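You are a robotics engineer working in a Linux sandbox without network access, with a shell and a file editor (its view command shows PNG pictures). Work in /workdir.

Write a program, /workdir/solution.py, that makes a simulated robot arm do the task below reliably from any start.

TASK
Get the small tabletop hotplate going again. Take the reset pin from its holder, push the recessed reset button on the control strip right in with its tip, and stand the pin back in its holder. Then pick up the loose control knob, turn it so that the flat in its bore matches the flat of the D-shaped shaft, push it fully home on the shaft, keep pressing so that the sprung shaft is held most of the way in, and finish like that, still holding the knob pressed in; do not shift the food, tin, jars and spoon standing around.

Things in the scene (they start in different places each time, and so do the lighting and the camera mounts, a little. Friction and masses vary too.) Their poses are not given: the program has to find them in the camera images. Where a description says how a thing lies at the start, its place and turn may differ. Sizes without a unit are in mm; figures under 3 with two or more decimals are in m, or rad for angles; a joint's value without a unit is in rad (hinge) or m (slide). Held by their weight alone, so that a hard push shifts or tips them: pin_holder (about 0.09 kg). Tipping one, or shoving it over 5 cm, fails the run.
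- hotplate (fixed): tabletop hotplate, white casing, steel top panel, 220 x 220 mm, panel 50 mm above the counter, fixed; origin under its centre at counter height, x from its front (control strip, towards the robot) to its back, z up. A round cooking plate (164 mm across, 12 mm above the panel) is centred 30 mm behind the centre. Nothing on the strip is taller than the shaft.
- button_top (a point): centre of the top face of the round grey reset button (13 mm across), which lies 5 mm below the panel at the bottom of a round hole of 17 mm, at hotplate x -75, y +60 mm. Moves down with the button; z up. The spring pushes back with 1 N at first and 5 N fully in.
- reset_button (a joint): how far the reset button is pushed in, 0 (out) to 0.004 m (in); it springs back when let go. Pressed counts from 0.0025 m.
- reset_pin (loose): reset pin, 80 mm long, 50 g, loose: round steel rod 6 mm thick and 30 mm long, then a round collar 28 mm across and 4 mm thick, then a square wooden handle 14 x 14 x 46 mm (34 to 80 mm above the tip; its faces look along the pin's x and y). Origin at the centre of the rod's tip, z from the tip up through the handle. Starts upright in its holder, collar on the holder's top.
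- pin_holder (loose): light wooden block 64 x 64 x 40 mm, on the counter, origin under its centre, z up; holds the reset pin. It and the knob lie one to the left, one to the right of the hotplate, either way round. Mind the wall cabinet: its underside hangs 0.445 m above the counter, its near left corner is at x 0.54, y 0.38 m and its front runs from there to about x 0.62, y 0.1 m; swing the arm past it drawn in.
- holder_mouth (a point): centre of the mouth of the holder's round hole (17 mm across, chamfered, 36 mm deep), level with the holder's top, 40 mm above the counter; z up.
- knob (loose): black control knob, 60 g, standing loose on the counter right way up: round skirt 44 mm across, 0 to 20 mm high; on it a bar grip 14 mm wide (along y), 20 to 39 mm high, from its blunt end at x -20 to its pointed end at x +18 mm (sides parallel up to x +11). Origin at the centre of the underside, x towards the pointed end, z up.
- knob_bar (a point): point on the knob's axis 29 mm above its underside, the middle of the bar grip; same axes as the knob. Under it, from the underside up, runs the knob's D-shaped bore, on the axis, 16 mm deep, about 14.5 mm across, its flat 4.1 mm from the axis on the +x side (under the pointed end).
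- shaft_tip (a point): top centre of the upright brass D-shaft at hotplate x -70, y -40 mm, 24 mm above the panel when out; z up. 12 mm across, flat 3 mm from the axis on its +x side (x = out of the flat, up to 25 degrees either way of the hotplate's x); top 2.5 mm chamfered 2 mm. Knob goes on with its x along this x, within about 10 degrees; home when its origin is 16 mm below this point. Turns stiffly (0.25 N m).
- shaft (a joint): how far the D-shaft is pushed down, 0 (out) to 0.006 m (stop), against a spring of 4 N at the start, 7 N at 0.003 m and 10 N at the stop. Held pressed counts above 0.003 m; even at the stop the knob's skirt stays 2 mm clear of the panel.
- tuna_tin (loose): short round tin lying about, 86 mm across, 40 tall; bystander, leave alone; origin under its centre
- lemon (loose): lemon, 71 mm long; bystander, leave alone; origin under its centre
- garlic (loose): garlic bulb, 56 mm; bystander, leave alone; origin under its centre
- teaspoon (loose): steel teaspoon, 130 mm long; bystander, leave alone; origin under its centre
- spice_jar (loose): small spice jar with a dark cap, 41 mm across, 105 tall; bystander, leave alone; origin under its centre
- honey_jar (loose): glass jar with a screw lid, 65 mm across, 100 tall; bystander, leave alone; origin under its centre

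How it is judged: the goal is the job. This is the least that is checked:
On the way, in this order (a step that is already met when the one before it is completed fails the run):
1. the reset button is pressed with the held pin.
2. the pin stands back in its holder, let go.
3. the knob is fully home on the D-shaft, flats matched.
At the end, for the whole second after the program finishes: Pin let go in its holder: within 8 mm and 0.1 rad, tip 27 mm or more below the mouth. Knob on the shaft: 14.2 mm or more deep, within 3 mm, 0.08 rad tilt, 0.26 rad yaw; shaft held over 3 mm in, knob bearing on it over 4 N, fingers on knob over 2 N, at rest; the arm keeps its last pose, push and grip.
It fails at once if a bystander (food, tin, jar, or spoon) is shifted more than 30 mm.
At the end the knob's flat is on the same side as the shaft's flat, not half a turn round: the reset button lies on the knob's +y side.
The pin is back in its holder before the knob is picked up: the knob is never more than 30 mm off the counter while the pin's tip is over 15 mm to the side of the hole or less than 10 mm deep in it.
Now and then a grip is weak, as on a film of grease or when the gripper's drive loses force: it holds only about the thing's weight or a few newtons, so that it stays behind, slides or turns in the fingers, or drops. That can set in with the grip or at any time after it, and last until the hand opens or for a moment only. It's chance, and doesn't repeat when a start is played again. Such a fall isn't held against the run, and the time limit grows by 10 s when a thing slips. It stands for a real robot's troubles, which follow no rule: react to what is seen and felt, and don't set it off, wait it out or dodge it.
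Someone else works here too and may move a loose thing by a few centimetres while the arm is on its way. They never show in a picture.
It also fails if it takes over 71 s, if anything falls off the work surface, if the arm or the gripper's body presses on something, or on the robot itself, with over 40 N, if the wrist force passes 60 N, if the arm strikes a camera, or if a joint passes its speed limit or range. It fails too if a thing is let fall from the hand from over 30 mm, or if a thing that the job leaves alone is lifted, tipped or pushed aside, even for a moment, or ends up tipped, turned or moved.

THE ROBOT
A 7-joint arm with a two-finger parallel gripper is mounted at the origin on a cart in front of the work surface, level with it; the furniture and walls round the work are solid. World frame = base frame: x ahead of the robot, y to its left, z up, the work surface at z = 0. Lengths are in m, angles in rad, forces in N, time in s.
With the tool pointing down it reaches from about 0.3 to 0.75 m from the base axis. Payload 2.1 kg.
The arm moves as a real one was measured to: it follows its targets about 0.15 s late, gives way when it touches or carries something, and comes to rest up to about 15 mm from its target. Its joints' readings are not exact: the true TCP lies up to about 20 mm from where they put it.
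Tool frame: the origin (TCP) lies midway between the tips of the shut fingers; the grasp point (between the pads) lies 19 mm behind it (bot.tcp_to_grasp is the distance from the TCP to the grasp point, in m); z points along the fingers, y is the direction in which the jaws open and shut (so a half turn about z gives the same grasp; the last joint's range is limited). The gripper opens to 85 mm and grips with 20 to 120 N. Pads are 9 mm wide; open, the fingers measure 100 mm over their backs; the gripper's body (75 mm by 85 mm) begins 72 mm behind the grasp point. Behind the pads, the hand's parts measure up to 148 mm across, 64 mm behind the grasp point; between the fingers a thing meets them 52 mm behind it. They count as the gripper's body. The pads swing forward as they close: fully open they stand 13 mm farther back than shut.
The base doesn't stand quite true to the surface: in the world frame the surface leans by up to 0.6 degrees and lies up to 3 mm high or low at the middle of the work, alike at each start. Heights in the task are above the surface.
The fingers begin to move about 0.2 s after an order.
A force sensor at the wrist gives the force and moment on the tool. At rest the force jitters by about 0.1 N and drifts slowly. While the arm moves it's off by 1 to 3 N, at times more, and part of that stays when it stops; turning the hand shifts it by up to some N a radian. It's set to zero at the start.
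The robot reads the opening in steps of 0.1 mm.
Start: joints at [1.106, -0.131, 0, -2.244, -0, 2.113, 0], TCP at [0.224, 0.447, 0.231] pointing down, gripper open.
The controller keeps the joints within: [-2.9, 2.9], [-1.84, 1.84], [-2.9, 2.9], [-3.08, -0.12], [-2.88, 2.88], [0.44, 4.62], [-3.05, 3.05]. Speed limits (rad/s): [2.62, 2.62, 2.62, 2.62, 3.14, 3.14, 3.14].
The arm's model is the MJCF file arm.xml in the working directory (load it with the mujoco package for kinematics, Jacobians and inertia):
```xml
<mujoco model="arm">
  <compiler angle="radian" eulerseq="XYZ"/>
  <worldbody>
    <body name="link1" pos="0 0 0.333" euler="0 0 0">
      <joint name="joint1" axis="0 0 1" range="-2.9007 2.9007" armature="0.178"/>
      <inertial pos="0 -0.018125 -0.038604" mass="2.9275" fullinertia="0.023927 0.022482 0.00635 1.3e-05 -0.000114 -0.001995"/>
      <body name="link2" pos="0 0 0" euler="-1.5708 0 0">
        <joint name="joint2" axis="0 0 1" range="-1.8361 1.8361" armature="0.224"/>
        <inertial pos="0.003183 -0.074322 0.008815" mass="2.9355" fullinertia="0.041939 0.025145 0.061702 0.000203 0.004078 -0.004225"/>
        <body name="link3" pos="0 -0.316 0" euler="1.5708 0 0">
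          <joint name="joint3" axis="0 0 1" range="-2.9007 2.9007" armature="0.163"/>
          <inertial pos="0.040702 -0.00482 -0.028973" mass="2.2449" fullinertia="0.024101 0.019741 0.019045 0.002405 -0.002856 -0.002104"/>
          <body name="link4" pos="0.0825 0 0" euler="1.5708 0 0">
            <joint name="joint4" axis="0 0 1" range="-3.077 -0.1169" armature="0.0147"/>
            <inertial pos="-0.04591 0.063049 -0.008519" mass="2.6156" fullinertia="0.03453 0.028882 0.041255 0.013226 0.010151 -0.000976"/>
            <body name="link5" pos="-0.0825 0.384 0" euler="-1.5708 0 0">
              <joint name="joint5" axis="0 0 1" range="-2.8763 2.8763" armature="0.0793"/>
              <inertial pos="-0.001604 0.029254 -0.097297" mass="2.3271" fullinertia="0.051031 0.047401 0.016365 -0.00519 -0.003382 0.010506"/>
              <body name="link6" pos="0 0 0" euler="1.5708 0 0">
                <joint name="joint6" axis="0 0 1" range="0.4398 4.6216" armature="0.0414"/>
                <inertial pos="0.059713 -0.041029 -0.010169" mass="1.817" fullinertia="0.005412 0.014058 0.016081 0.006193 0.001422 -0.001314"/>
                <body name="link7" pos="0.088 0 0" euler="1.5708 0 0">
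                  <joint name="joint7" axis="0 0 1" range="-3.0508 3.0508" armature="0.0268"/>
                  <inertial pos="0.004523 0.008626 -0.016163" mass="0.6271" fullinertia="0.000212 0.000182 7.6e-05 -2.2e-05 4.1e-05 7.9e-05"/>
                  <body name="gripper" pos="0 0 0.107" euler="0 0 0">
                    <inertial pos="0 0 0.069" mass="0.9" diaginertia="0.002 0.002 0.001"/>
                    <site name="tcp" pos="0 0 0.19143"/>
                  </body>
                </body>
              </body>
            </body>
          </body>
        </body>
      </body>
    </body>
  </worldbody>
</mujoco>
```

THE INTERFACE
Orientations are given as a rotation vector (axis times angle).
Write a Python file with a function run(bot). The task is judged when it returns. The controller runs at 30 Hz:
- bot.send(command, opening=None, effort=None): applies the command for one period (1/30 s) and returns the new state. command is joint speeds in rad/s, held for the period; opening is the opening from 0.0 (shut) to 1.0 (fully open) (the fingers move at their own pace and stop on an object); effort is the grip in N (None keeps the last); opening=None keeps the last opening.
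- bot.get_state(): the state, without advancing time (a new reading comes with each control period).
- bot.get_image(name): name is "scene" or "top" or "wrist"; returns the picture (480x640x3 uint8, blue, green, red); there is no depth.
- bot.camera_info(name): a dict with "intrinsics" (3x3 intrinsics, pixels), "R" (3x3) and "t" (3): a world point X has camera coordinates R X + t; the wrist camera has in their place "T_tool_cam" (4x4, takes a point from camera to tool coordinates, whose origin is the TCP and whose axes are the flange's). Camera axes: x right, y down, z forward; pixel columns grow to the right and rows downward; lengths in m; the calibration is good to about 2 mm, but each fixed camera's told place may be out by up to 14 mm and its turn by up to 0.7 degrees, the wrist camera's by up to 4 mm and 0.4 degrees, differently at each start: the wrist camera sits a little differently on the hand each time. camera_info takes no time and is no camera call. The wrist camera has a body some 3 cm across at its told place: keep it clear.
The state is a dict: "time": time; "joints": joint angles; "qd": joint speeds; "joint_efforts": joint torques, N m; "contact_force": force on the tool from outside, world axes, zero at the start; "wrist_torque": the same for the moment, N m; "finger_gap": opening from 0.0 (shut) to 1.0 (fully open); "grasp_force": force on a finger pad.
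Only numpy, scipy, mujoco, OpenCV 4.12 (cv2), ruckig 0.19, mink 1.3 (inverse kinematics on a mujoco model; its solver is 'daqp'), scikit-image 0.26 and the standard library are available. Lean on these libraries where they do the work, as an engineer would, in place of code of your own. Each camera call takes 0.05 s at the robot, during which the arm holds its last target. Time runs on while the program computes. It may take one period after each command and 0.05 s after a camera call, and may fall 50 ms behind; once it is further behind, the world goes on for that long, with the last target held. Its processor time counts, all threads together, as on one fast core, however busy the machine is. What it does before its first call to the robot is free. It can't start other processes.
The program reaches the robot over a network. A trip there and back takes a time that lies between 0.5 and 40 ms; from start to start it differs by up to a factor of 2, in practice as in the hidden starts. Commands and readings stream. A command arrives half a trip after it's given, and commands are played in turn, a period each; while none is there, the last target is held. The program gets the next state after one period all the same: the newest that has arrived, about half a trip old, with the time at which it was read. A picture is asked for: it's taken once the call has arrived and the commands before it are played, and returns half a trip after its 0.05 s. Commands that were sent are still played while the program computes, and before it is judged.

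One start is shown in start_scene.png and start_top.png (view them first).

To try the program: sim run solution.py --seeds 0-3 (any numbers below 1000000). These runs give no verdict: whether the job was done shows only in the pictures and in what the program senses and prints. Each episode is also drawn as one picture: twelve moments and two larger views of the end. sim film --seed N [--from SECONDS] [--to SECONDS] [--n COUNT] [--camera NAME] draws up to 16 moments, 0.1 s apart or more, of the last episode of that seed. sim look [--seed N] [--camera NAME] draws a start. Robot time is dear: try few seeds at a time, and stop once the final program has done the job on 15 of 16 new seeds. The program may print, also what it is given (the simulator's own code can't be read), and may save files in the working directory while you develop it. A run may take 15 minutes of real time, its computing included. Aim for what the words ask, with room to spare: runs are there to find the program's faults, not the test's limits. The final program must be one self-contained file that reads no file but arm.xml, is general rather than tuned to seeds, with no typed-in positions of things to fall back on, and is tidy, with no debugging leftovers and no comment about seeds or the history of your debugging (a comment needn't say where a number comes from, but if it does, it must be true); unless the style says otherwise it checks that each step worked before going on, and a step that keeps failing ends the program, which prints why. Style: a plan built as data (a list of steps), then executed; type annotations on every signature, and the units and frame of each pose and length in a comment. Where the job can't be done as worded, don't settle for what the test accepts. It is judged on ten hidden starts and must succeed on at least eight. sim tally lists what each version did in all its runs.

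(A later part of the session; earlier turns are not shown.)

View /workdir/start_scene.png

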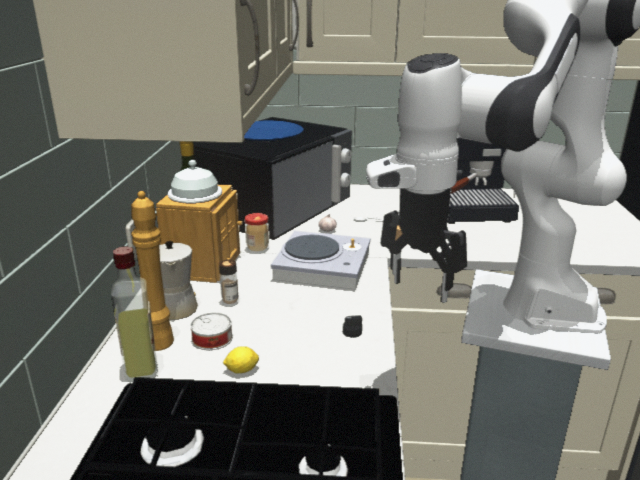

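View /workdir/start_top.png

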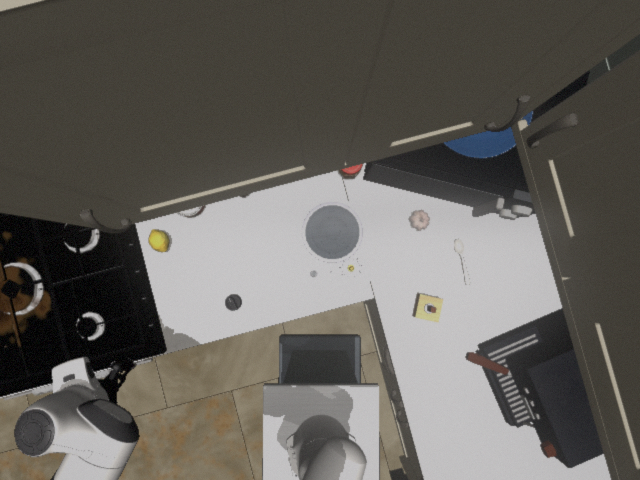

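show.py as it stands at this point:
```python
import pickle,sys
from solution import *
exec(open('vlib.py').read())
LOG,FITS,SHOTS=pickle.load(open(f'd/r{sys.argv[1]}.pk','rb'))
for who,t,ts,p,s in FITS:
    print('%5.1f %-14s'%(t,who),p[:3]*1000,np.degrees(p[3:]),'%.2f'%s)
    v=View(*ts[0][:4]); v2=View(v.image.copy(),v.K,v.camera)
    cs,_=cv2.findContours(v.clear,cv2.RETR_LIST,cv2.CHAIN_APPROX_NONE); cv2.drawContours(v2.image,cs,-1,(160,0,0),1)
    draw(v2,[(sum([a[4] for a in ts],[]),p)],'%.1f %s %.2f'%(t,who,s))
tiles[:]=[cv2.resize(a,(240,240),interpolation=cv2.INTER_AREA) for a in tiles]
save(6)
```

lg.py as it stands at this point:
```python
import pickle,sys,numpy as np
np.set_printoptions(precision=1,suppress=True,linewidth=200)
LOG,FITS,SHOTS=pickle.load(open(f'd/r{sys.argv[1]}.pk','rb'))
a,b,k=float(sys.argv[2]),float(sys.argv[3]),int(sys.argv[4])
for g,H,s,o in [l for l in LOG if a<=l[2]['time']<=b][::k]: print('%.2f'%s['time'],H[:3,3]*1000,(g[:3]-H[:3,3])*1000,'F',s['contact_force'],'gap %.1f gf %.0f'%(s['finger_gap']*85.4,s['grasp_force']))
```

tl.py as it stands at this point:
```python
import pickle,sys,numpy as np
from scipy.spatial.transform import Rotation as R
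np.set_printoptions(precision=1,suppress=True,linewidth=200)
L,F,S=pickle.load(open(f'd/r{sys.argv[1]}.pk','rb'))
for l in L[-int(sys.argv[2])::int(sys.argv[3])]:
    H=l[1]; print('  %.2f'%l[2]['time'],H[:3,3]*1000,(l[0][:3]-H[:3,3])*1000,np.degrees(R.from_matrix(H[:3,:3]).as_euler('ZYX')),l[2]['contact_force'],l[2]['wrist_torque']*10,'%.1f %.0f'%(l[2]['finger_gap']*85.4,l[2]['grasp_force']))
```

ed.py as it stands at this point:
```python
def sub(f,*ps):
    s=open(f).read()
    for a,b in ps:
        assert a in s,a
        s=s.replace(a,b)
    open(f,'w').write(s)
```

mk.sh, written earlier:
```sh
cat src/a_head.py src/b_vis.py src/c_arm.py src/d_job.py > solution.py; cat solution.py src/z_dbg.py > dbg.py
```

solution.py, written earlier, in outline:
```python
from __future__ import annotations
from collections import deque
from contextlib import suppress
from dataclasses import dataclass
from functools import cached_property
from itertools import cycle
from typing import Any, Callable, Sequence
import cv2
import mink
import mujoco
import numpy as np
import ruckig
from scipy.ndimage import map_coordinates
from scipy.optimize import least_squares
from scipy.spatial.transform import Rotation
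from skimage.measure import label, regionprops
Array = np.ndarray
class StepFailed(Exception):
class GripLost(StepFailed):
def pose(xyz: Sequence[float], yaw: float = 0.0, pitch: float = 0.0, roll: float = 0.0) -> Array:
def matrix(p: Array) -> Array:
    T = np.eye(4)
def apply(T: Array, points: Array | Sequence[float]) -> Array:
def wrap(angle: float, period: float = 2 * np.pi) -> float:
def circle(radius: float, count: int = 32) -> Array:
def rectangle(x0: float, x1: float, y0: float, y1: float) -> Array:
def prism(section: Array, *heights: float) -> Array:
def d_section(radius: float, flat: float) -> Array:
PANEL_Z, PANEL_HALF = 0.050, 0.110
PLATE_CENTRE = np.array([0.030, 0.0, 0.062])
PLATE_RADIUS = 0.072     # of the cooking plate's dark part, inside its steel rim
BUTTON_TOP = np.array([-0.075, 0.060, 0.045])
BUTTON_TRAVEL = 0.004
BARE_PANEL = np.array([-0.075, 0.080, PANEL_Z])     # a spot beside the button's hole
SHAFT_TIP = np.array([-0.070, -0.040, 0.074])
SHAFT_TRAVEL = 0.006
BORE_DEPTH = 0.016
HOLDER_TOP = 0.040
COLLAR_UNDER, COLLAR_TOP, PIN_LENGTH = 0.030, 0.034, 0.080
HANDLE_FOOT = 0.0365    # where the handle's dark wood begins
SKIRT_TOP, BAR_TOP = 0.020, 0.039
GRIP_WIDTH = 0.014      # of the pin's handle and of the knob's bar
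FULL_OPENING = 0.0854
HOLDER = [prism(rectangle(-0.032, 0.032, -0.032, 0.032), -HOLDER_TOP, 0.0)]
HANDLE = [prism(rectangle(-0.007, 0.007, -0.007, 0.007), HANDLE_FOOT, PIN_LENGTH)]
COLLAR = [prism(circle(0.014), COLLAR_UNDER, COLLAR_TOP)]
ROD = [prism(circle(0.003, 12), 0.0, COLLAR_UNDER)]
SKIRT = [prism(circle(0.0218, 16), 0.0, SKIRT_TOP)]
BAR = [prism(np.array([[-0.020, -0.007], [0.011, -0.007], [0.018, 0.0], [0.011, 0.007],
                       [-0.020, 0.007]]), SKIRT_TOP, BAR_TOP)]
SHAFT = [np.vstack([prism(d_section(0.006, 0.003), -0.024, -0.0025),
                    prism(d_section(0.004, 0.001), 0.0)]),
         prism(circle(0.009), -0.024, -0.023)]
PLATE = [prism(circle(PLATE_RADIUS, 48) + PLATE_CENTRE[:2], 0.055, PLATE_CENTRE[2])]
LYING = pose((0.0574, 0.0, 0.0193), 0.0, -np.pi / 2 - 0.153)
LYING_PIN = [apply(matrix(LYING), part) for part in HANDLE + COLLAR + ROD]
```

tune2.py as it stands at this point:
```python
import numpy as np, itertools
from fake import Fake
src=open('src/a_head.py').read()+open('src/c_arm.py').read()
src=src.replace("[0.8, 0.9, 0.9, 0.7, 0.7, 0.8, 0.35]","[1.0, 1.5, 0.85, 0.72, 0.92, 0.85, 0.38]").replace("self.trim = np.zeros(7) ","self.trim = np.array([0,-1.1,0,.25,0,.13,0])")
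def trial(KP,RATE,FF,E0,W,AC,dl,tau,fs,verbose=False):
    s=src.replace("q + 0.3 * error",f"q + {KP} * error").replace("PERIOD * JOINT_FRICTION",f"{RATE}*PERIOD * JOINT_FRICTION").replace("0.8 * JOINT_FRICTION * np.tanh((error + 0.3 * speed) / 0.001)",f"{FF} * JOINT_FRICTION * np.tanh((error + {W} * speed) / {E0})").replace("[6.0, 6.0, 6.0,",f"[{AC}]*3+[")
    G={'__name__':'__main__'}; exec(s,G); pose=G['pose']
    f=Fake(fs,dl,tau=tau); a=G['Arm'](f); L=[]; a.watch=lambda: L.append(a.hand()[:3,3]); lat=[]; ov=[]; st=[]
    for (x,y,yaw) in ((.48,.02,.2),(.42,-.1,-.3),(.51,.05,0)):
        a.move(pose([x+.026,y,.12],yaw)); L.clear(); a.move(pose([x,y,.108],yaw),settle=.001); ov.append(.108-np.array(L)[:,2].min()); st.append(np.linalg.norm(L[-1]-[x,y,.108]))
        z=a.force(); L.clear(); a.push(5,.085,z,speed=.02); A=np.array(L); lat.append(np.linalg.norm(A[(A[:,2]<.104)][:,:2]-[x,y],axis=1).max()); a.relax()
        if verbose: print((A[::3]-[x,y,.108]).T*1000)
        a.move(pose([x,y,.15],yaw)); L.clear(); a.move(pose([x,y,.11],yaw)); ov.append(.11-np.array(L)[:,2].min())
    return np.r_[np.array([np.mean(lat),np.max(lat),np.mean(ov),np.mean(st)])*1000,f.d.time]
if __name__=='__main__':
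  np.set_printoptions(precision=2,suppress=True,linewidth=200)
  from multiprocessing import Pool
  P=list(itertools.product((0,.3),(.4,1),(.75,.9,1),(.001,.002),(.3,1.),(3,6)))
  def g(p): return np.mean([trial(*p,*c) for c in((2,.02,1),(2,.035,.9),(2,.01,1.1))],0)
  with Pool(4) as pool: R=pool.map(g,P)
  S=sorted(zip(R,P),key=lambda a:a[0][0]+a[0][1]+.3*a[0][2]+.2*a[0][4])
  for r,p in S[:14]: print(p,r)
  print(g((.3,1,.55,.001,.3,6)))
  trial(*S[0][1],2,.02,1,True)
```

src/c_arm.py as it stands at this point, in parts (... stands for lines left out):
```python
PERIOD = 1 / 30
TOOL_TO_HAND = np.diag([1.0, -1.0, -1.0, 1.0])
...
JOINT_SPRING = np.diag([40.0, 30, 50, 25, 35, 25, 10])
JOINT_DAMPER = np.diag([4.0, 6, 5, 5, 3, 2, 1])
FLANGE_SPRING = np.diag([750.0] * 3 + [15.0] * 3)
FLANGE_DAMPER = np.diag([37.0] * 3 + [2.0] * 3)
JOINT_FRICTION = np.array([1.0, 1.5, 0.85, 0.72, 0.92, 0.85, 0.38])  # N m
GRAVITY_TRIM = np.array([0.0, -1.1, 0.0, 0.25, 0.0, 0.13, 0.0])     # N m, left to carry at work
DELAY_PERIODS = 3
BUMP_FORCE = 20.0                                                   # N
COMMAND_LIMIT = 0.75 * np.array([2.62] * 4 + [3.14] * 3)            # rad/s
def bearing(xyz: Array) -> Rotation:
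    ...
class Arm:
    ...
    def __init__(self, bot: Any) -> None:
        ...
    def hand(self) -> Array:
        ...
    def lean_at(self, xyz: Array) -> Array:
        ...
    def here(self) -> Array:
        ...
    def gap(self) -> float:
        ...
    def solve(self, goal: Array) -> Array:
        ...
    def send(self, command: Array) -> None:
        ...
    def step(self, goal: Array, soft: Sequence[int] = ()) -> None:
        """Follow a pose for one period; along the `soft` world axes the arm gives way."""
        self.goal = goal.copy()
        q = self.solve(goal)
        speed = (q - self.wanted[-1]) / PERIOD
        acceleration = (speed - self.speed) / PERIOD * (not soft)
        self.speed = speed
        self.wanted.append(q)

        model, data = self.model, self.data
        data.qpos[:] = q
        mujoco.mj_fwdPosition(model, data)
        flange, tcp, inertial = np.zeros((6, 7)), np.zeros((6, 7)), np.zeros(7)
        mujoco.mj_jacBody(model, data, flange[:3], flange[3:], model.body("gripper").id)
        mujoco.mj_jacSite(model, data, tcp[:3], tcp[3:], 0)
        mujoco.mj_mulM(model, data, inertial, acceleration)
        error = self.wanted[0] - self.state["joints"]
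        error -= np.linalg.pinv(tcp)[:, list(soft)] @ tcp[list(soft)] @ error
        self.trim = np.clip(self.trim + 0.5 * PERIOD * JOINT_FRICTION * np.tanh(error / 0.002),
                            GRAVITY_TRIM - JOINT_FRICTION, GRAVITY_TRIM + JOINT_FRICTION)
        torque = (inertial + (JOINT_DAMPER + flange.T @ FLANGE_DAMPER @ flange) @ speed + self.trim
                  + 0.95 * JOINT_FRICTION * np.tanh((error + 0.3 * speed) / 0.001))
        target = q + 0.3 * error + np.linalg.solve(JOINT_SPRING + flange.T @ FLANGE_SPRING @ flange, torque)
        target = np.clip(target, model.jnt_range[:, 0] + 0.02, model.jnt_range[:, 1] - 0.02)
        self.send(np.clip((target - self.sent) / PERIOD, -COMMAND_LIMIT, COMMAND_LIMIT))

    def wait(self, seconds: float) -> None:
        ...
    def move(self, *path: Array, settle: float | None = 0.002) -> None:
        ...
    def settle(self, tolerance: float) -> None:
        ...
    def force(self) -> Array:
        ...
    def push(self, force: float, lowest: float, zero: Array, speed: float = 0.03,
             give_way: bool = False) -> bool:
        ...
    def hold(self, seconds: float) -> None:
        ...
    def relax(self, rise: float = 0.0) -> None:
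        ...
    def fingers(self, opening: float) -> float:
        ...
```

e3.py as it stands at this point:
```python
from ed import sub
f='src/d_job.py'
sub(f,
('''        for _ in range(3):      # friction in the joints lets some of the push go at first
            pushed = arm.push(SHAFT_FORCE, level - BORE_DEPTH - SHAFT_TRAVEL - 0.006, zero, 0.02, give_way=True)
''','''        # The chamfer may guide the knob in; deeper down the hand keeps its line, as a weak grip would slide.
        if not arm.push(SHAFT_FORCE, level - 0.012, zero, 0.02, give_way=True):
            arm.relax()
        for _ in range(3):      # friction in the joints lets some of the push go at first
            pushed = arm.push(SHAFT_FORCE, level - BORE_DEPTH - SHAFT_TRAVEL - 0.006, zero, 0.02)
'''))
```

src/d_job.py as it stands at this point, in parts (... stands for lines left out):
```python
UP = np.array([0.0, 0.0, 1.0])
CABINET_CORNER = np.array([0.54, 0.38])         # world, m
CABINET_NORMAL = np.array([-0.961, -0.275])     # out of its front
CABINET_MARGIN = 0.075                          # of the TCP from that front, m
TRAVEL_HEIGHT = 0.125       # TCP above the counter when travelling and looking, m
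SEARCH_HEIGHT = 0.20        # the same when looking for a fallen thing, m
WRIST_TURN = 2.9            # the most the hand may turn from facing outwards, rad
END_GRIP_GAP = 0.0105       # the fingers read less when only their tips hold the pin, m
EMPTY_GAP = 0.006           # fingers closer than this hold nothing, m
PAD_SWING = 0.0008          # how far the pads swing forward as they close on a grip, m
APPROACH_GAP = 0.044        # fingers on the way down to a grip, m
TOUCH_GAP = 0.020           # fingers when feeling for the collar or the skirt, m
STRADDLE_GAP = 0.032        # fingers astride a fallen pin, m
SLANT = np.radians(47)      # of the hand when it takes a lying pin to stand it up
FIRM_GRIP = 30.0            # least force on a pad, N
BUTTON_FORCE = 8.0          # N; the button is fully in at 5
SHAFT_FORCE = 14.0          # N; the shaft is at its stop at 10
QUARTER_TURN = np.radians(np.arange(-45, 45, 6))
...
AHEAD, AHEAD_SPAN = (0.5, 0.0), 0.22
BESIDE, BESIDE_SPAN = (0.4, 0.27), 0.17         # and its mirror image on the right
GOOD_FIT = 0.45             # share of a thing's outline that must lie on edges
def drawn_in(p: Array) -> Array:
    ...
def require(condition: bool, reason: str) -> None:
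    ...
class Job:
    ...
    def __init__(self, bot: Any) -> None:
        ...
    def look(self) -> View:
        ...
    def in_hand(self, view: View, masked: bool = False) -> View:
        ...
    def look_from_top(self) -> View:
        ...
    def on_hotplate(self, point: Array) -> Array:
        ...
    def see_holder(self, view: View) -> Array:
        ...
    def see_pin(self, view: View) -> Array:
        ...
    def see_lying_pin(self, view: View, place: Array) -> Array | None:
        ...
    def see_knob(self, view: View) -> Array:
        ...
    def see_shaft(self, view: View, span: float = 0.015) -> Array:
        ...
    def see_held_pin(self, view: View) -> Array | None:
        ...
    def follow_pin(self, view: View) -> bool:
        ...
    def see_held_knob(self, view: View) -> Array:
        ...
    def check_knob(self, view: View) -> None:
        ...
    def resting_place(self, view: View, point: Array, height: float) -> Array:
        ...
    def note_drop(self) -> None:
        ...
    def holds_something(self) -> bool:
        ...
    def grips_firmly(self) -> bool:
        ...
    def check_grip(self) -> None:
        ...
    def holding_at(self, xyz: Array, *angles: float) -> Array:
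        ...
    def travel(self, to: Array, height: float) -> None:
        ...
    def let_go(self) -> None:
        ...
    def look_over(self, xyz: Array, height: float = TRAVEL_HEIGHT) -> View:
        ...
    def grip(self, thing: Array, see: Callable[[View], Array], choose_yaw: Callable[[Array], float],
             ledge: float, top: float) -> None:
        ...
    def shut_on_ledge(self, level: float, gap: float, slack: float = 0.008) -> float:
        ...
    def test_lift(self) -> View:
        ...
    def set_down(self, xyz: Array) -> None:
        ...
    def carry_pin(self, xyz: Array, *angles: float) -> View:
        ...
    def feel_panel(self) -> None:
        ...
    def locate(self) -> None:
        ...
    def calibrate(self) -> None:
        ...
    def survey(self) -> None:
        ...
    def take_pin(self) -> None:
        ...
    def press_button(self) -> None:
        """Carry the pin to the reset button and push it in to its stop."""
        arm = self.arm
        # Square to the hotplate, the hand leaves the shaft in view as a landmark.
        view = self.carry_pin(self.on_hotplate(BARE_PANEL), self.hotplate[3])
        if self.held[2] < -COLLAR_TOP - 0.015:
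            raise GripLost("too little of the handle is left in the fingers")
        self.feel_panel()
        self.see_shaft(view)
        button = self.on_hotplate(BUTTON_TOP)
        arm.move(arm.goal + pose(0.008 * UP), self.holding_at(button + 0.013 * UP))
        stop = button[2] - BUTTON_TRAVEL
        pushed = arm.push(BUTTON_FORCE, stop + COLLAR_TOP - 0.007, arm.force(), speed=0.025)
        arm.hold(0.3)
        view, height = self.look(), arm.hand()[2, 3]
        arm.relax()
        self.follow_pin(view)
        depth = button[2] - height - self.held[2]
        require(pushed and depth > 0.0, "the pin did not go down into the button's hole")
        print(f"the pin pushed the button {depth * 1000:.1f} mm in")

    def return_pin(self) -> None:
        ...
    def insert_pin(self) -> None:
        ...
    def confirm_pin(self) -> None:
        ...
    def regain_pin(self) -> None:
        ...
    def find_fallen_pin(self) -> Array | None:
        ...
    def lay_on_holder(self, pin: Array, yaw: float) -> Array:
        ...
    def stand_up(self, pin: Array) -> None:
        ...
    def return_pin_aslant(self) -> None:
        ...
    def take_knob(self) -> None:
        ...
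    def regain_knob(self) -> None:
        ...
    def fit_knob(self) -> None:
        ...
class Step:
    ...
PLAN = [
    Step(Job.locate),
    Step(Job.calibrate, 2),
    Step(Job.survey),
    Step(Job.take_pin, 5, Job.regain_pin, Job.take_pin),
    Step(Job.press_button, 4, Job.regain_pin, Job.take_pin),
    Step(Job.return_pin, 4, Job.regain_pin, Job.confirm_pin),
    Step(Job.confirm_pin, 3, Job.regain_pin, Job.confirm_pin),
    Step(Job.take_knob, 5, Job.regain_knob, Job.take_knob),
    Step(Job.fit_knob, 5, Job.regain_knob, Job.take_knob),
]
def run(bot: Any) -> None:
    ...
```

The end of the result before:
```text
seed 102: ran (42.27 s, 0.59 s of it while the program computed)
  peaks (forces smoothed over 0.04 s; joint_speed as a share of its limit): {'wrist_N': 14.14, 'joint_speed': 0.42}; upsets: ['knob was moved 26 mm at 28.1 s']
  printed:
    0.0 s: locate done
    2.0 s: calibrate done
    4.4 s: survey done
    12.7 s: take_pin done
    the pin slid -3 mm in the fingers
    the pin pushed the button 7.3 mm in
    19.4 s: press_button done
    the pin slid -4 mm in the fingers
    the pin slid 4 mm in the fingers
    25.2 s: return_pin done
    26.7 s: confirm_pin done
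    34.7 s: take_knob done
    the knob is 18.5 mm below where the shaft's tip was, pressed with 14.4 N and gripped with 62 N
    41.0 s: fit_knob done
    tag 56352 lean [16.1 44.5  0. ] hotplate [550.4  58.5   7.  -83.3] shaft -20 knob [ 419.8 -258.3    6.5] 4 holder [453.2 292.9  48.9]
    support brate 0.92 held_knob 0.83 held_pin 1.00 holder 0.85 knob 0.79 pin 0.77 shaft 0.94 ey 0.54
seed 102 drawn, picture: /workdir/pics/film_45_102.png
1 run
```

```bash
cd /workdir && python show.py 56352; python lg.py 56352 14.4 19.4 3
```

View /workdir/m.png

```text
  2.0 calibrate      [-1.  -0.9 -3. ] [0. 0. 0.] 0.92
  2.2 see_shaft      [482.6  22.4  74. ] [-21.   0.   0.] 0.98
  3.3 see_shaft      [481.5  21.4  74. ] [-17.1   0.    0. ] 0.99
  3.3 survey         [553.   56.1   8.1] [-5.4  0.   0. ] 0.54
  3.3 survey         [556.4  55.2   4.9] [-4.8 -2.7 -0.4] 0.79
  4.4 see_shaft      [479.2  25.7  77. ] [-20.5   0.    0. ] 0.94
  6.4 see_holder     [453.4 293.   48.4] [-7.5  0.   0. ] 0.95
  6.4 see_pin        [454.2 293.6  18.4] [2.6 0.  0. ] 0.80
  7.4 see_holder     [453.5 293.4  48.3] [-7.5  0.   0. ] 0.96
  7.4 see_pin        [454.3 294.   18.3] [2.7 0.  0. ] 0.79
  9.5 see_holder     [454.7 294.8  48.3] [-7.2  0.   0. ] 0.87
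  9.5 see_pin        [455.3 295.3  18.3] [2.2 0.  0. ] 0.77
 11.8 see_held_pin   [ -0.9   0.  -32.8] [0. 0. 0.] 1.00
 12.7 see_held_pin   [ -0.9   0.  -32.8] [0. 0. 0.] 1.00
 14.6 see_held_pin   [ -0.9   0.  -32.5] [0. 0. 0.] 1.00
 16.5 see_held_pin   [ -0.9   0.  -32.5] [0. 0. 0.] 1.00
 16.5 see_shaft      [477.9  25.2  81. ] [-22.9   0.    0. ] 0.95
 19.4 see_held_pin   [ -0.9   0.  -35.5] [0. 0. 0.] 1.00
 21.3 see_held_pin   [ -0.9   0.  -39.3] [0. 0. 0.] 1.00
 21.3 see_holder     [453.5 292.9  48.5] [-7.5  0.   0. ] 0.85
 22.4 see_held_pin   [ -0.9   0.  -39.5] [0. 0. 0.] 1.00
 22.4 see_holder     [453.7 293.6  47.8] [-7.4  0.   0. ] 0.91
 24.7 see_held_pin   [ -0.9   0.  -35.5] [0. 0. 0.] 1.00
 24.7 see_holder     [454.7 294.9  48. ] [-7.1  0.   0. ] 0.90
 26.7 see_holder     [453.3 292.9  48.8] [-7.5  0.   0. ] 0.97
 26.7 see_holder     [453.2 292.9  48.9] [-7.5  0.   0. ] 0.97
 26.7 see_pin        [452.6 291.7  18.9] [-7.  0.  0.] 0.80
 29.1 see_knob       [ 415.3 -258.1   10.6] [0. 0. 0.] 0.95
 29.1 see_knob       [ 415.3 -258.1   10.6] [4. 0. 0.] 0.96
 30.2 see_knob       [ 418.6 -257.9    6.4] [0. 0. 0.] 0.81
 30.2 see_knob       [ 418.5 -257.9    6.9] [4. 0. 0.] 0.83
 31.9 see_knob       [ 419.9 -258.3    6. ] [0. 0. 0.] 0.79
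 31.9 see_knob       [ 419.8 -258.3    6.5] [4. 0. 0.] 0.84
 33.8 see_held_knob  [  1.    0.4 -21.9] [0. 0. 0.] 0.86
 34.7 see_held_knob  [  1.    0.4 -22. ] [0. 0. 0.] 0.84
 37.0 see_held_knob  [  0.9   0.4 -21.8] [0. 0. 0.] 0.86
 37.0 see_shaft      [477.3  24.5  81. ] [-16.1   0.    0. ] 1.00
 38.0 see_held_knob  [  1.    0.3 -22. ] [0. 0. 0.] 0.83
14.43 [485.3 145.7 128.5] [-0.3 -0.  -0.2] F [ 0.5  0.2 -0.5] gap 13.8 gf 8
14.58 [484.9 145.7 128.1] [ 0.2 -0.1  0.2] F [ 0.6  0.3 -0.4] gap 13.8 gf 8
14.68 [484.8 145.7 128.1] [ 0.3 -0.  -1.3] F [ 0.5  0.5 -0.3] gap 13.8 gf 8
14.78 [484.5 145.6 126.5] [ 0.5  0.  -5.8] F [0.4 0.7 1. ] gap 13.8 gf 8
14.88 [484.4 145.6 119.6] [ 0.7  0.  -7.5] F [-0.2  0.1  0.4] gap 13.8 gf 8
14.98 [484.4 145.6 109.4] [ 0.6 -0.  -4.4] F [ 0.8  0.2 -0.9] gap 13.8 gf 8
15.08 [484.8 145.8 101.5] [ 0.3 -0.2  0.9] F [ 0.6  0.8 -1.6] gap 13.8 gf 8
15.18 [485.2 146.  100. ] [-0.2 -0.4  2.4] F [ 0.8  0.4 -0.3] gap 13.8 gf 8
15.28 [485.6 146.1 101.5] [-0.6 -0.5  0.8] F [ 0.1  0.6 -0.3] gap 13.8 gf 8
15.38 [485.3 146.  102.7] [-0.3 -0.4 -0.4] F [-0.   0.1 -0. ] gap 13.8 gf 8
15.48 [485.1 145.9 102.8] [ 0.  -0.3 -0.5] F [ 0.5  0.3 -0.4] gap 13.8 gf 8
15.58 [484.9 145.9 102.7] [ 0.1 -0.2 -1.1] F [ 0.3  0.4 -0.3] gap 13.8 gf 8
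15.68 [484.8 145.8 102.5] [ 0.2 -0.2 -2.7] F [ 0.7  0.5 -0. ] gap 13.8 gf 8
15.78 [484.4 145.8 100.5] [ 0.7 -0.1 -2.6] F [0.8 0.2 0.2] gap 13.8 gf 8
15.88 [484.2 145.7  97.7] [ 0.9 -0.1 -1.7] F [ 0.8  0.5 -0.1] gap 13.8 gf 8
15.98 [484.5 145.9  95.3] [ 0.6 -0.3 -1.1] F [ 0.5  0.8 -0.3] gap 13.8 gf 8
16.08 [484.9 146.1  93.3] [ 0.1 -0.4 -0.9] F [0.4 0.1 0.8] gap 13.8 gf 8
16.18 [485.5 146.2  92.2] [-0.4 -0.6 -1.2] F [ 0.  -0.1  3.2] gap 13.8 gf 9
16.28 [485.9 146.1  92.3] [-0.9 -0.5 -1.8] F [0.  0.3 2.3] gap 13.8 gf 8
16.38 [485.9 146.1  92.3] [-0.9 -0.5 -2.4] F [0.  0.4 2.6] gap 13.8 gf 8
16.48 [485.9 146.1  92.3] [0. 0. 0.] F [0.1 0.3 2.8] gap 13.8 gf 8
16.64 [486.  146.1  92.7] [-0.1 -0.   0.3] F [ 0.3  0.7 -0.2] gap 13.8 gf 7
16.74 [485.8 146.   93.1] [0.1 0.1 3.2] F [ 0.3  0.3 -1. ] gap 13.8 gf 7
16.84 [485.8 145.9  96.2] [-0.1 -0.   3.5] F [ 0.1  0.2 -0.5] gap 13.8 gf 8
16.94 [485.7 145.8  99.8] [-0.8 -2.7  0.5] F [ 0.8  0.6 -0.5] gap 13.8 gf 8
17.04 [484.5 142.7 100.5] [-0.4 -6.4 -0.2] F [ 0.5  2.  -1.5] gap 13.8 gf 8
17.14 [483.1 134.7 100. ] [ 0.1 -5.4  0.4] F [ 1.   0.3 -0.9] gap 13.8 gf 8
17.24 [482.5 126.5  99.8] [-0.2 -0.8  0.5] F [ 0.9 -0.2 -1.1] gap 13.8 gf 8
17.34 [481.9 123.3 100. ] [0.1 1.9 0.3] F [ 0.8 -0.7 -0.4] gap 13.8 gf 8
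17.44 [481.6 124.3 100.2] [0.5 1.  0.1] F [ 0.5  0.3 -0.8] gap 13.8 gf 8
17.54 [481.3 125.5 100.2] [ 0.8 -0.3  0.1] F [ 0.1  0.8 -0.4] gap 13.8 gf 8
17.64 [481.4 125.7 100.3] [ 0.7 -0.5  0. ] F [ 0.6  0.5 -0.4] gap 13.8 gf 8
17.74 [481.4 125.7 100.3] [ 0.7 -0.5 -1.7] F [ 0.4  0.7 -0.6] gap 13.8 gf 8
17.84 [481.6 125.7  99.7] [ 0.5 -0.4 -3.6] F [0.2 0.6 0.2] gap 13.8 gf 8
17.94 [481.5 125.5  97. ] [ 0.5 -0.3 -3.3] F [ 0.1 -0.1  0.3] gap 13.8 gf 8
18.04 [481.4 125.5  93.4] [ 0.7 -0.3 -2.3] F [ 0.   0.2 -0.2] gap 13.8 gf 8
18.14 [481.6 125.6  90.3] [ 0.5 -0.3 -1.6] F [ 0.3  0.5 -0.2] gap 13.8 gf 8
18.24 [481.9 125.6  87.6] [ 0.1 -0.4 -1.5] F [ 0.2  0.9 -0.4] gap 13.8 gf 8
18.34 [482.5 125.7  85.8] [-0.4 -0.5 -2.2] F [-0.2  0.   2.6] gap 13.8 gf 9
18.44 [483.1 125.6  85. ] [-1.  -0.4 -3.8] F [0.4 0.1 2.9] gap 13.8 gf 10
18.54 [483.2 125.6  84. ] [-1.1 -0.4 -5.4] F [ 0.1 -0.1  3.9] gap 13.8 gf 10
18.64 [483.2 125.7  82.8] [-1.2 -0.4 -6.7] F [-0.6 -0.5  7.5] gap 13.8 gf 12
18.74 [483.9 125.5  82.8] [-1.9 -0.3 -7.4] F [0.5 0.3 7.3] gap 14.0 gf 9
18.84 [483.9 125.5  82.8] [-1.9 -0.3 -8.2] F [0.5 0.4 7.3] gap 14.0 gf 8
18.94 [483.9 125.5  82.7] [-1.9 -0.3 -9. ] F [0.5 0.2 7.6] gap 14.0 gf 8
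19.04 [483.9 125.5  82.7] [-1.8 -0.3 -9.5] F [0.5 0.3 8.1] gap 14.0 gf 9
19.14 [483.9 125.5  82.7] [-1.8 -0.3 -9.5] F [0.5 0.3 8.1] gap 14.0 gf 8
19.24 [483.9 125.5  82.7] [-1.8 -0.3 -9.5] F [0.5 0.1 8.3] gap 14.0 gf 8
19.34 [483.9 125.5  82.7] [-1.8 -0.3 -9.4] F [0.6 0.2 8.1] gap 14.0 gf 8
```

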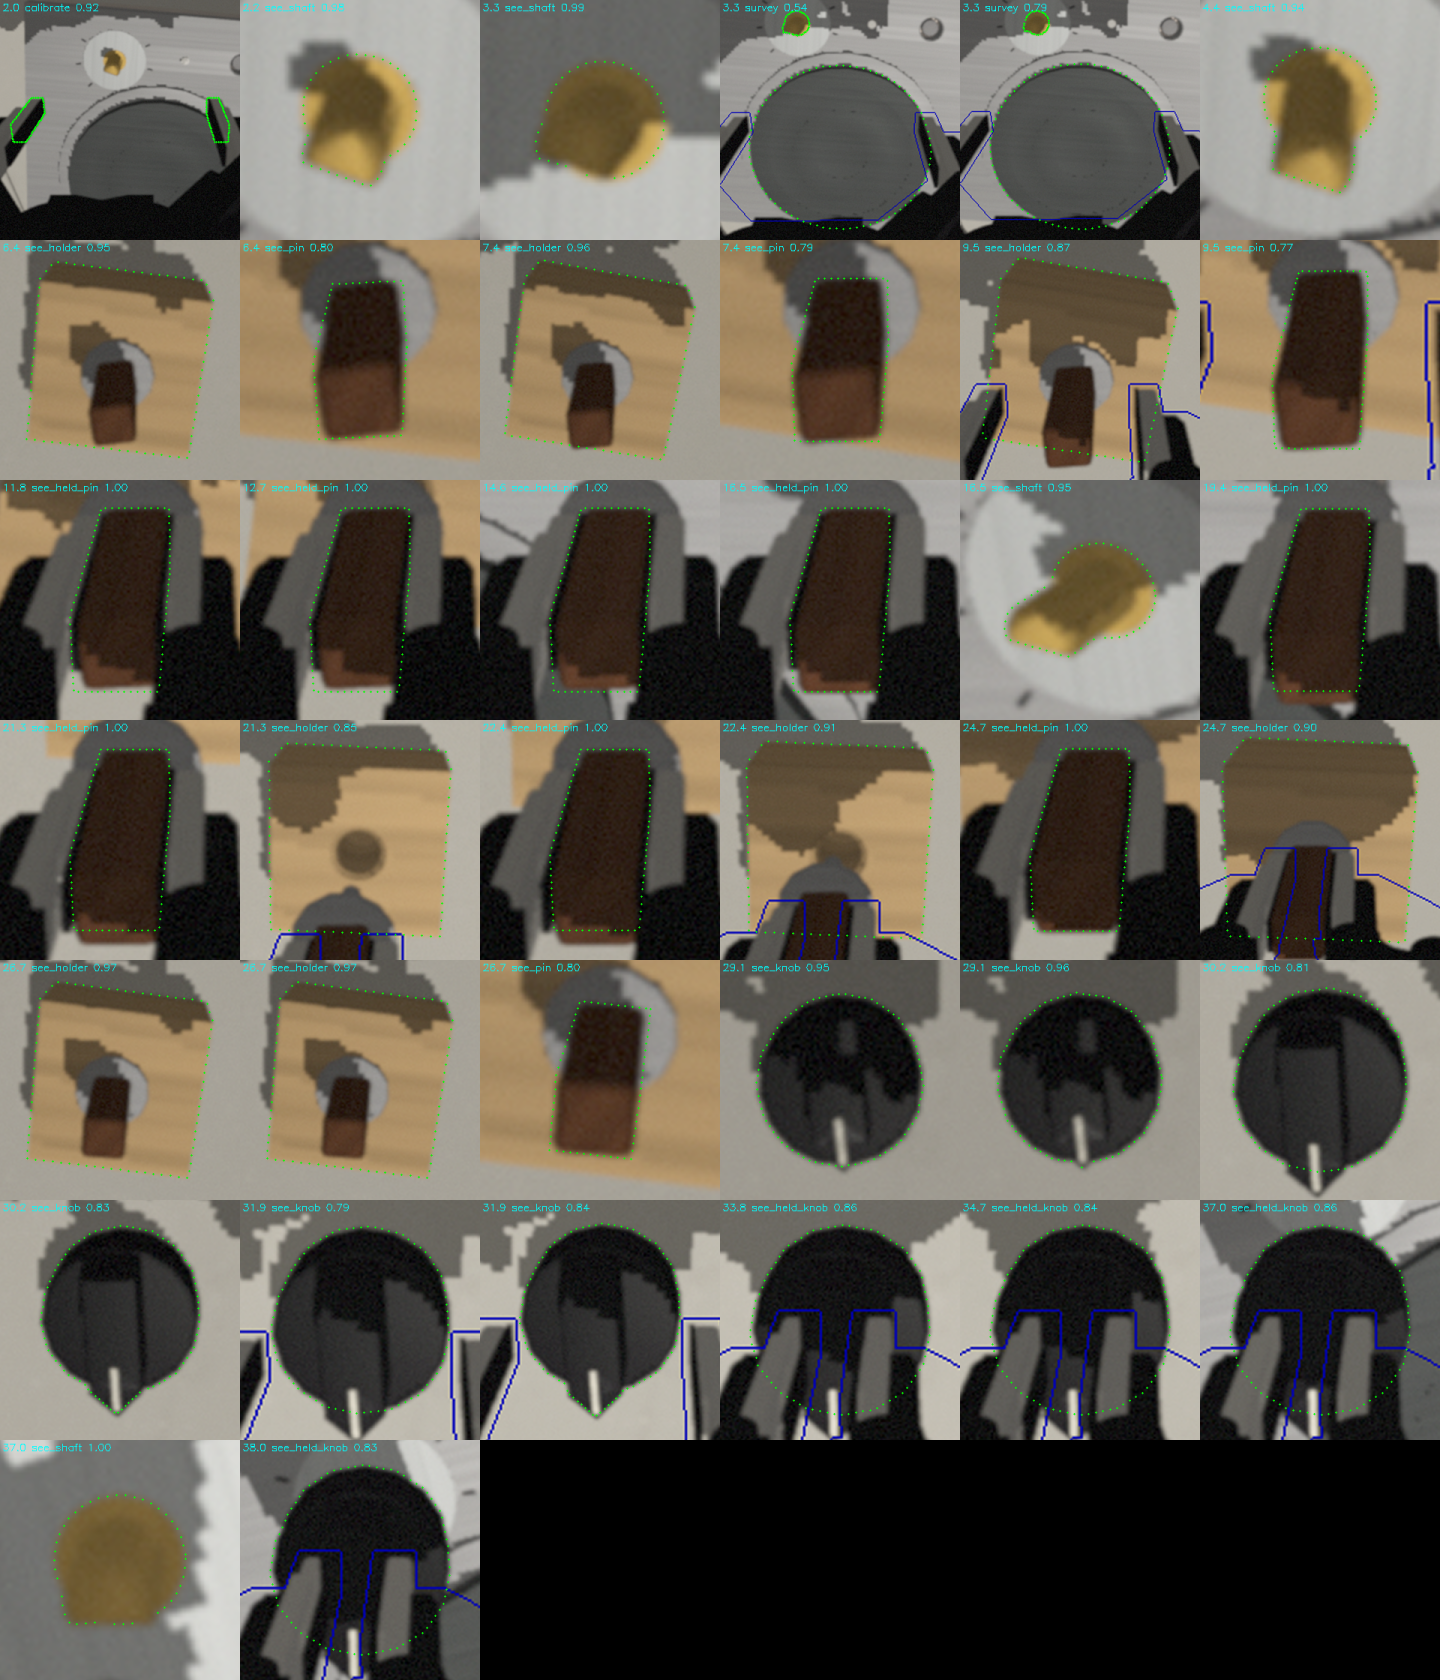

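```bash
cd /workdir && python - <<'EOF'
import pickle,numpy as np,mujoco
from solution import *
np.set_printoptions(precision=2,suppress=True)
L,F,S=pickle.load(open('d/r56352.pk','rb'))
m=mujoco.MjModel.from_xml_path('arm.xml'); d=mujoco.MjData(m)
for t in (19.0,24.0,40.9):
    q=min(L,key=lambda l:abs(l[2]['time']-t))[2]['joints']; d.qpos[:]=q; mujoco.mj_fwdPosition(m,d)
    fl,tc=np.zeros((6,7)),np.zeros((6,7)); mujoco.mj_jacBody(m,d,fl[:3],fl[3:],m.body('gripper').id); mujoco.mj_jacSite(m,d,tc[:3],tc[3:],0)
    K=JOINT_SPRING+fl.T@FLANGE_SPRING@fl; P=np.linalg.pinv(tc); w=P.T@K@P@np.array([0,0,-.014,0,0,0]); print(w)
    C=tc@np.linalg.inv(K)@tc.T; print(' free drift for 14N', C[:,2]/C[2,2]*-14, 'kz free',1/C[2,2])
EOF
python lg.py 56352 19.3 20.0 2; python tl.py 56352 60 5
```

```text
[  1.02   0.27 -15.09   0.16  -1.18  -0.01]
 free drift for 14N [ -6.33  -1.58 -14.    -5.55  22.6   -0.32] kz free 901.4460983234684
[  0.76   0.51 -14.41   0.45  -0.94  -0.01]
 free drift for 14N [ -5.07  -3.19 -14.   -11.02  17.67  -0.29] kz free 891.4633337983638
[  1.27   0.06 -15.55  -0.09  -1.21  -0.01]
 free drift for 14N [ -6.82  -0.29 -14.    -0.94  24.14  -0.32] kz free 918.567352987641
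19.31 [483.9 125.5  82.7] [-1.8 -0.3 -9.4] F [0.6 0.2 8.3] gap 14.0 gf 8
19.43 [483.9 125.5  82.7] [-0.  0. -0.] F [0.5 0.2 8.2] gap 14.0 gf 8
19.50 [484.  125.5  82.8] [-0.1 -0.   0.1] F [-0.2  0.1  7.1] gap 14.0 gf 8
19.57 [484.6 125.6  84. ] [-0.7 -0.1  0.3] F [1.  0.  3.1] gap 14.0 gf 6
19.63 [485.3 125.7  85.9] [-1.4 -0.2  2.1] F [1.2 0.5 1.9] gap 14.0 gf 5
19.70 [485.  125.5  88.9] [-1.1 -0.   5.7] F [ 0.4  0.6 -0.8] gap 14.0 gf 5
19.77 [483.9 125.1  93.6] [-0.1  0.4  9.6] F [ 0.1  1.  -2.3] gap 13.8 gf 8
19.83 [483.4 124.8 100.9] [ 0.5  0.7 11.5] F [ 1.2  0.1 -1.1] gap 13.8 gf 8
19.90 [483.4 124.6 110.2] [ 0.4  0.9 11.1] F [ 1.   0.1 -1. ] gap 13.8 gf 8
19.97 [483.7 124.7 120.1] [0.1 0.8 8.3] F [ 0.3  1.2 -0.3] gap 13.8 gf 8
  38.99 [476.5  24.5  92.7] [-0.3 -0.1 -1.7] [-20.4  -0.1   0. ] [ 1.1  0.4 -0.3] [ 1.4 -0.4  0. ] 10.9 60
  39.16 [476.6  24.6  89.6] [-0.  -0.   0.6] [-20.4  -0.1   0. ] [0.6 0.4 0.4] [ 1.7 -0.8 -0. ] 10.9 60
  39.33 [476.9  24.6  88.6] [-0.4  0.  -1.7] [-20.4  -0.1   0. ] [0.1 1.  2.1] [2.1 1.1 0.2] 10.9 60
  39.49 [476.9  24.6  88.4] [-0.4 -0.  -4.8] [-20.4  -0.1   0. ] [-0.2  1.1  3.5] [1.8 1.7 0.1] 10.9 61
  39.66 [476.9  24.6  86.7] [-0.3 -0.1 -6.4] [-20.4  -0.1   0. ] [-0.3  0.8  5.4] [1.2 2.2 0.1] 10.9 61
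  39.83 [476.9  24.7  84.7] [-0.3 -0.1 -7.8] [-20.4  -0.1   0. ] [-0.7  0.6  7.2] [1.6 3.6 0.1] 10.9 61
  39.99 [476.9  24.6  84.3] [ -0.4  -0.1 -10.5] [-20.4  -0.1   0. ] [-2.2  0.5 11.7] [1.6 7.4 0. ] 10.9 62
  40.16 [476.9  24.7  84.3] [ -0.4  -0.1 -12.4] [-20.5  -0.1   0. ] [-2.8  0.4 13.6] [1.5 8.4 0. ] 10.9 62
  40.33 [476.9  24.7  84.3] [ -0.4  -0.1 -13.2] [-20.5  -0.1   0. ] [-2.7  0.5 13.7] [1.6 8.5 0.2] 10.9 62
  40.49 [476.9  24.7  84.2] [ -0.3  -0.1 -13.8] [-20.5  -0.1   0. ] [-2.5  0.5 14.2] [1.6 8.  0.1] 10.9 62
  40.66 [476.9  24.7  84.2] [ -0.3  -0.1 -13.8] [-20.5  -0.1   0. ] [-2.6  0.6 14.1] [1.5 8.  0.1] 10.9 62
  40.83 [476.9  24.7  84.2] [ -0.3  -0.1 -13.8] [-20.5  -0.1   0. ] [-2.6  0.6 14.2] [1.6 8.1 0.2] 10.9 62
```

```bash
cd /workdir && cat > e5.py <<'EOF'
from ed import sub
sub('src/c_arm.py',
('''        error -= np.linalg.pinv(tcp)[:, list(soft)] @ tcp[list(soft)] @ error
''','''        spring = JOINT_SPRING + flange.T @ FLANGE_SPRING @ flange
        along_soft = np.linalg.pinv(tcp)[:, list(soft)] @ tcp[list(soft)]
        sag = along_soft @ error
        error -= sag
        # The springs should answer the sag with a plain force along the soft axes, and no twist.
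        untwist = (along_soft.T - np.eye(7)) @ spring @ sag
'''),
('''(inertial + (JOINT_DAMPER + flange.T @ FLANGE_DAMPER @ flange) @ speed + self.trim
''','''(inertial + (JOINT_DAMPER + flange.T @ FLANGE_DAMPER @ flange) @ speed + self.trim + untwist
'''),
("np.linalg.solve(JOINT_SPRING + flange.T @ FLANGE_SPRING @ flange, torque)","np.linalg.solve(spring, torque)"))
sub('src/d_job.py',
('''        view, height = self.look(), arm.hand()[2, 3]
        arm.relax()
        self.follow_pin(view)
        depth = button[2] - height - self.held[2]
''','''        view, height, tip = self.look(), arm.hand()[2, 3], self.held[2]
        arm.relax()
        self.follow_pin(view)
        depth = button[2] - height - max(tip, self.held[2])
'''))
EOF
python e5.py; sh mk.sh; sim run dbg.py --seeds 102; python lg.py 56352 17.6 20.0 3; python tl.py 56352 80 4
```

```text
seed 102: ran (40.78 s, 0.6 s of it while the program computed)
  peaks (forces smoothed over 0.04 s; joint_speed as a share of its limit): {'wrist_N': 14.34, 'joint_speed': 0.42}; upsets: ['knob was moved 26 mm at 26.7 s']
  printed:
    0.0 s: locate done
    2.0 s: calibrate done
    4.4 s: survey done
    12.6 s: take_pin done
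    the pin pushed the button 4.6 mm in
    18.6 s: press_button done
    23.8 s: return_pin done
    25.3 s: confirm_pin done
    33.4 s: take_knob done
    the knob is 20.5 mm below where the shaft's tip was, pressed with 14.8 N and gripped with 62 N
    39.5 s: fit_knob done
    tag 56352 lean [16.1 44.5  0. ] hotplate [550.   58.8   8.8 -83.3] shaft -20 knob [ 420.  -258.3    6.4] 4 holder [453.3 292.8  48.8]
    support brate 0.92 held_knob 0.85 held_pin 1.00 holder 0.84 knob 0.79 pin 0.77 shaft 0.91 ey 0.54
seed 102 drawn, picture: /workdir/pics/film_46_102.png
1 run
17.61 [481.  126.3  92.6] [ 1.3 -0.2 -1.6] F [ 0.8  0.3 -0.4] gap 12.7 gf 57
17.71 [482.  126.5  90. ] [ 0.2 -0.4 -1.4] F [ 0.4  0.2 -0.8] gap 12.7 gf 57
17.81 [482.8 126.8  87.8] [-0.6 -0.6 -1.8] F [-0.2  0.6  1.5] gap 12.7 gf 58
17.91 [483.1 126.9  86.6] [-0.9 -0.7 -3.1] F [-0.5  0.5  2.9] gap 12.7 gf 58
18.01 [483.  126.9  85.8] [-0.8 -0.7 -4.7] F [-0.2  0.5  3.7] gap 12.7 gf 58
18.11 [482.9 126.8  84.7] [-0.7 -0.7 -6.2] F [0.2 0.7 4.8] gap 12.7 gf 58
18.21 [483.  126.8  84.3] [-0.7 -0.7 -6.5] F [-0.6  0.6  8.6] gap 12.7 gf 58
18.31 [482.8 126.8  84.3] [-0.6 -0.6 -6.5] F [0.2 0.9 8.4] gap 12.7 gf 58
18.41 [482.8 126.8  84.3] [-0.6 -0.6 -6.5] F [0.1 0.9 8.4] gap 12.7 gf 58
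18.51 [482.8 126.8  84.3] [-0.6 -0.6 -6.5] F [0.2 0.8 8.4] gap 12.7 gf 58
18.67 [483.  126.8  84.4] [-0.2 -0.   0.1] F [-0.9  0.8  7.1] gap 12.7 gf 58
18.77 [484. 127.  86.] [-1.2 -0.2  1.3] F [0.1 0.4 3.4] gap 12.7 gf 58
18.87 [484.  126.9  90.1] [-1.2 -0.1  6. ] F [ 0.5  0.4 -0.5] gap 12.7 gf 58
18.97 [483.  126.5  98.4] [-0.2  0.3 10.6] F [-0.1  0.2 -1.9] gap 12.7 gf 58
19.07 [483.  126.3 111.3] [-0.1  0.5 10.5] F [ 0.7  0.2 -1.4] gap 12.7 gf 58
19.17 [483.1 126.3 125. ] [-0.3  0.5  5.7] F [ 0.1 -0.   0. ] gap 12.7 gf 58
19.27 [482.8 126.2 134. ] [-0.6  1.3 -0.3] F [0.8 0.4 0.5] gap 12.7 gf 58
19.37 [481.5 127.  135.4] [-1.9  5.2 -1.5] F [ 1.2 -0.3  0.2] gap 12.7 gf 58
19.47 [478.  132.2 133.3] [-1.3 12.5  0.6] F [ 1.1 -1.  -0.6] gap 12.7 gf 58
19.57 [475.1 146.7 133. ] [-1.3 19.9  0.9] F [ 1.7 -1.4 -0.8] gap 12.7 gf 58
19.67 [473.  171.6 133.8] [-2.  23.1  0. ] F [ 0.6 -0.5  0.2] gap 12.7 gf 57
19.77 [470.4 201.9 134.4] [-2.2 22.9 -0.5] F [ 0.   1.3 -1.2] gap 12.7 gf 57
19.87 [467.5 232.4 134.1] [-2.1 20.8 -0.2] F [ 1.8  1.  -1.2] gap 12.7 gf 57
19.97 [464.9 259.5 133.5] [-2.3 16.   0.3] F [ 0.2  2.3 -0.7] gap 12.7 gf 57
  36.83 [474.   25.3 111.2] [ 0.4  0.1 -2.3] [-20.5  -0.    0. ] [ 0.5  0.1 -0.1] [ 0.6  0.2 -0.1] 10.9 60
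  36.97 [473.4  25.1 108.8] [ 1.   0.3 -2.5] [-20.5   0.1  -0. ] [ 0.5  0.2 -0.4] [ 0.5  0.2 -0. ] 10.9 60
  37.10 [472.9  25.1 104.9] [ 1.5  0.3 -1.3] [-20.5   0.3  -0.1] [ 0.5  0.5 -0.5] [0.6 0.3 0. ] 10.9 60
  37.23 [474.2  25.3 101.9] [ 0.2  0.1 -1. ] [-20.5   0.1  -0. ] [0.7 1.1 0.1] [ 1.5 -0.3  0.1] 10.9 60
  37.37 [474.8  25.4  99.3] [-0.5  0.  -1.1] [-20.5   0.    0. ] [ 0.6  0.7 -0.9] [0.5 0.2 0. ] 10.9 60
  37.50 [474.6  25.4  96.7] [-0.3  0.  -1.1] [-20.5  -0.    0. ] [ 0.6  0.6 -0.2] [ 0.9 -0.  -0. ] 10.9 60
  37.63 [474.6  25.4  94.4] [-0.3 -0.  -1.4] [-20.4  -0.1   0. ] [0.6 0.2 0.4] [ 1.3 -0.4  0. ] 10.9 60
  37.77 [474.6  25.5  92. ] [ 0.  -0.   0.6] [-20.4  -0.    0.1] [ 0.5  0.7 -0.2] [ 1.7 -0.8  0. ] 10.9 60
  37.90 [474.5  25.7  90.5] [ 0.  -0.2 -0.6] [-20.4  -0.    0. ] [ 0.4  0.9 -0.2] [1.2 0.2 0.1] 10.9 60
  38.03 [475.   25.4  89.6] [-0.4  0.1 -2.4] [-20.4  -0.1  -0. ] [ 0.5  0.5 -0.1] [ 0.7 -0.2  0. ] 10.9 60
  38.17 [474.8  25.4  87.7] [-0.2  0.1 -3.2] [-20.4  -0.   -0. ] [0.1 0.6 4.1] [ 2.2  1.3 -0. ] 10.9 61
  38.30 [474.8  25.4  87.4] [-0.2  0.1 -5.5] [-20.4  -0.   -0. ] [0.2 0.7 4.2] [2.2 0.7 0.1] 10.9 61
  38.43 [474.7  25.4  86. ] [-0.1  0.1 -6.7] [-20.4  -0.   -0. ] [0.5 0.8 5.7] [ 2.  -0.8  0. ] 10.9 61
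  38.57 [474.7  25.5  84.2] [-0.1  0.  -7.7] [-20.4   0.   -0. ] [-1.6  0.9 14.1] [0.8 5.1 0.1] 10.9 62
  38.70 [474.7  25.5  84.2] [-0.1  0.  -8.9] [-20.4   0.   -0. ] [-1.8  0.4 12.1] [0.9 5.2 0. ] 10.9 62
  38.83 [474.6  25.5  84.2] [ -0.1   0.  -10.1] [-20.4   0.   -0. ] [-1.3  0.3 13.3] [1.1 4.1 0. ] 10.9 62
  38.97 [474.6  25.5  84.1] [ -0.    0.  -10.7] [-20.4   0.   -0. ] [-1.1  0.6 14.1] [ 1.4  3.4 -0. ] 10.9 62
  39.10 [474.6  25.4  84.1] [  0.    0.  -10.7] [-20.4   0.   -0. ] [-1.1  0.5 14.2] [1.4 3.3 0.1] 10.9 62
  39.23 [474.6  25.5  84.1] [  0.    0.  -10.7] [-20.4   0.   -0. ] [-1.1  0.5 14.2] [1.3 3.2 0.1] 10.9 62
  39.37 [474.6  25.5  84.1] [  0.    0.  -10.7] [-20.4   0.   -0. ] [-1.2  0.5 14.2] [1.3 3.3 0. ] 10.9 62
```

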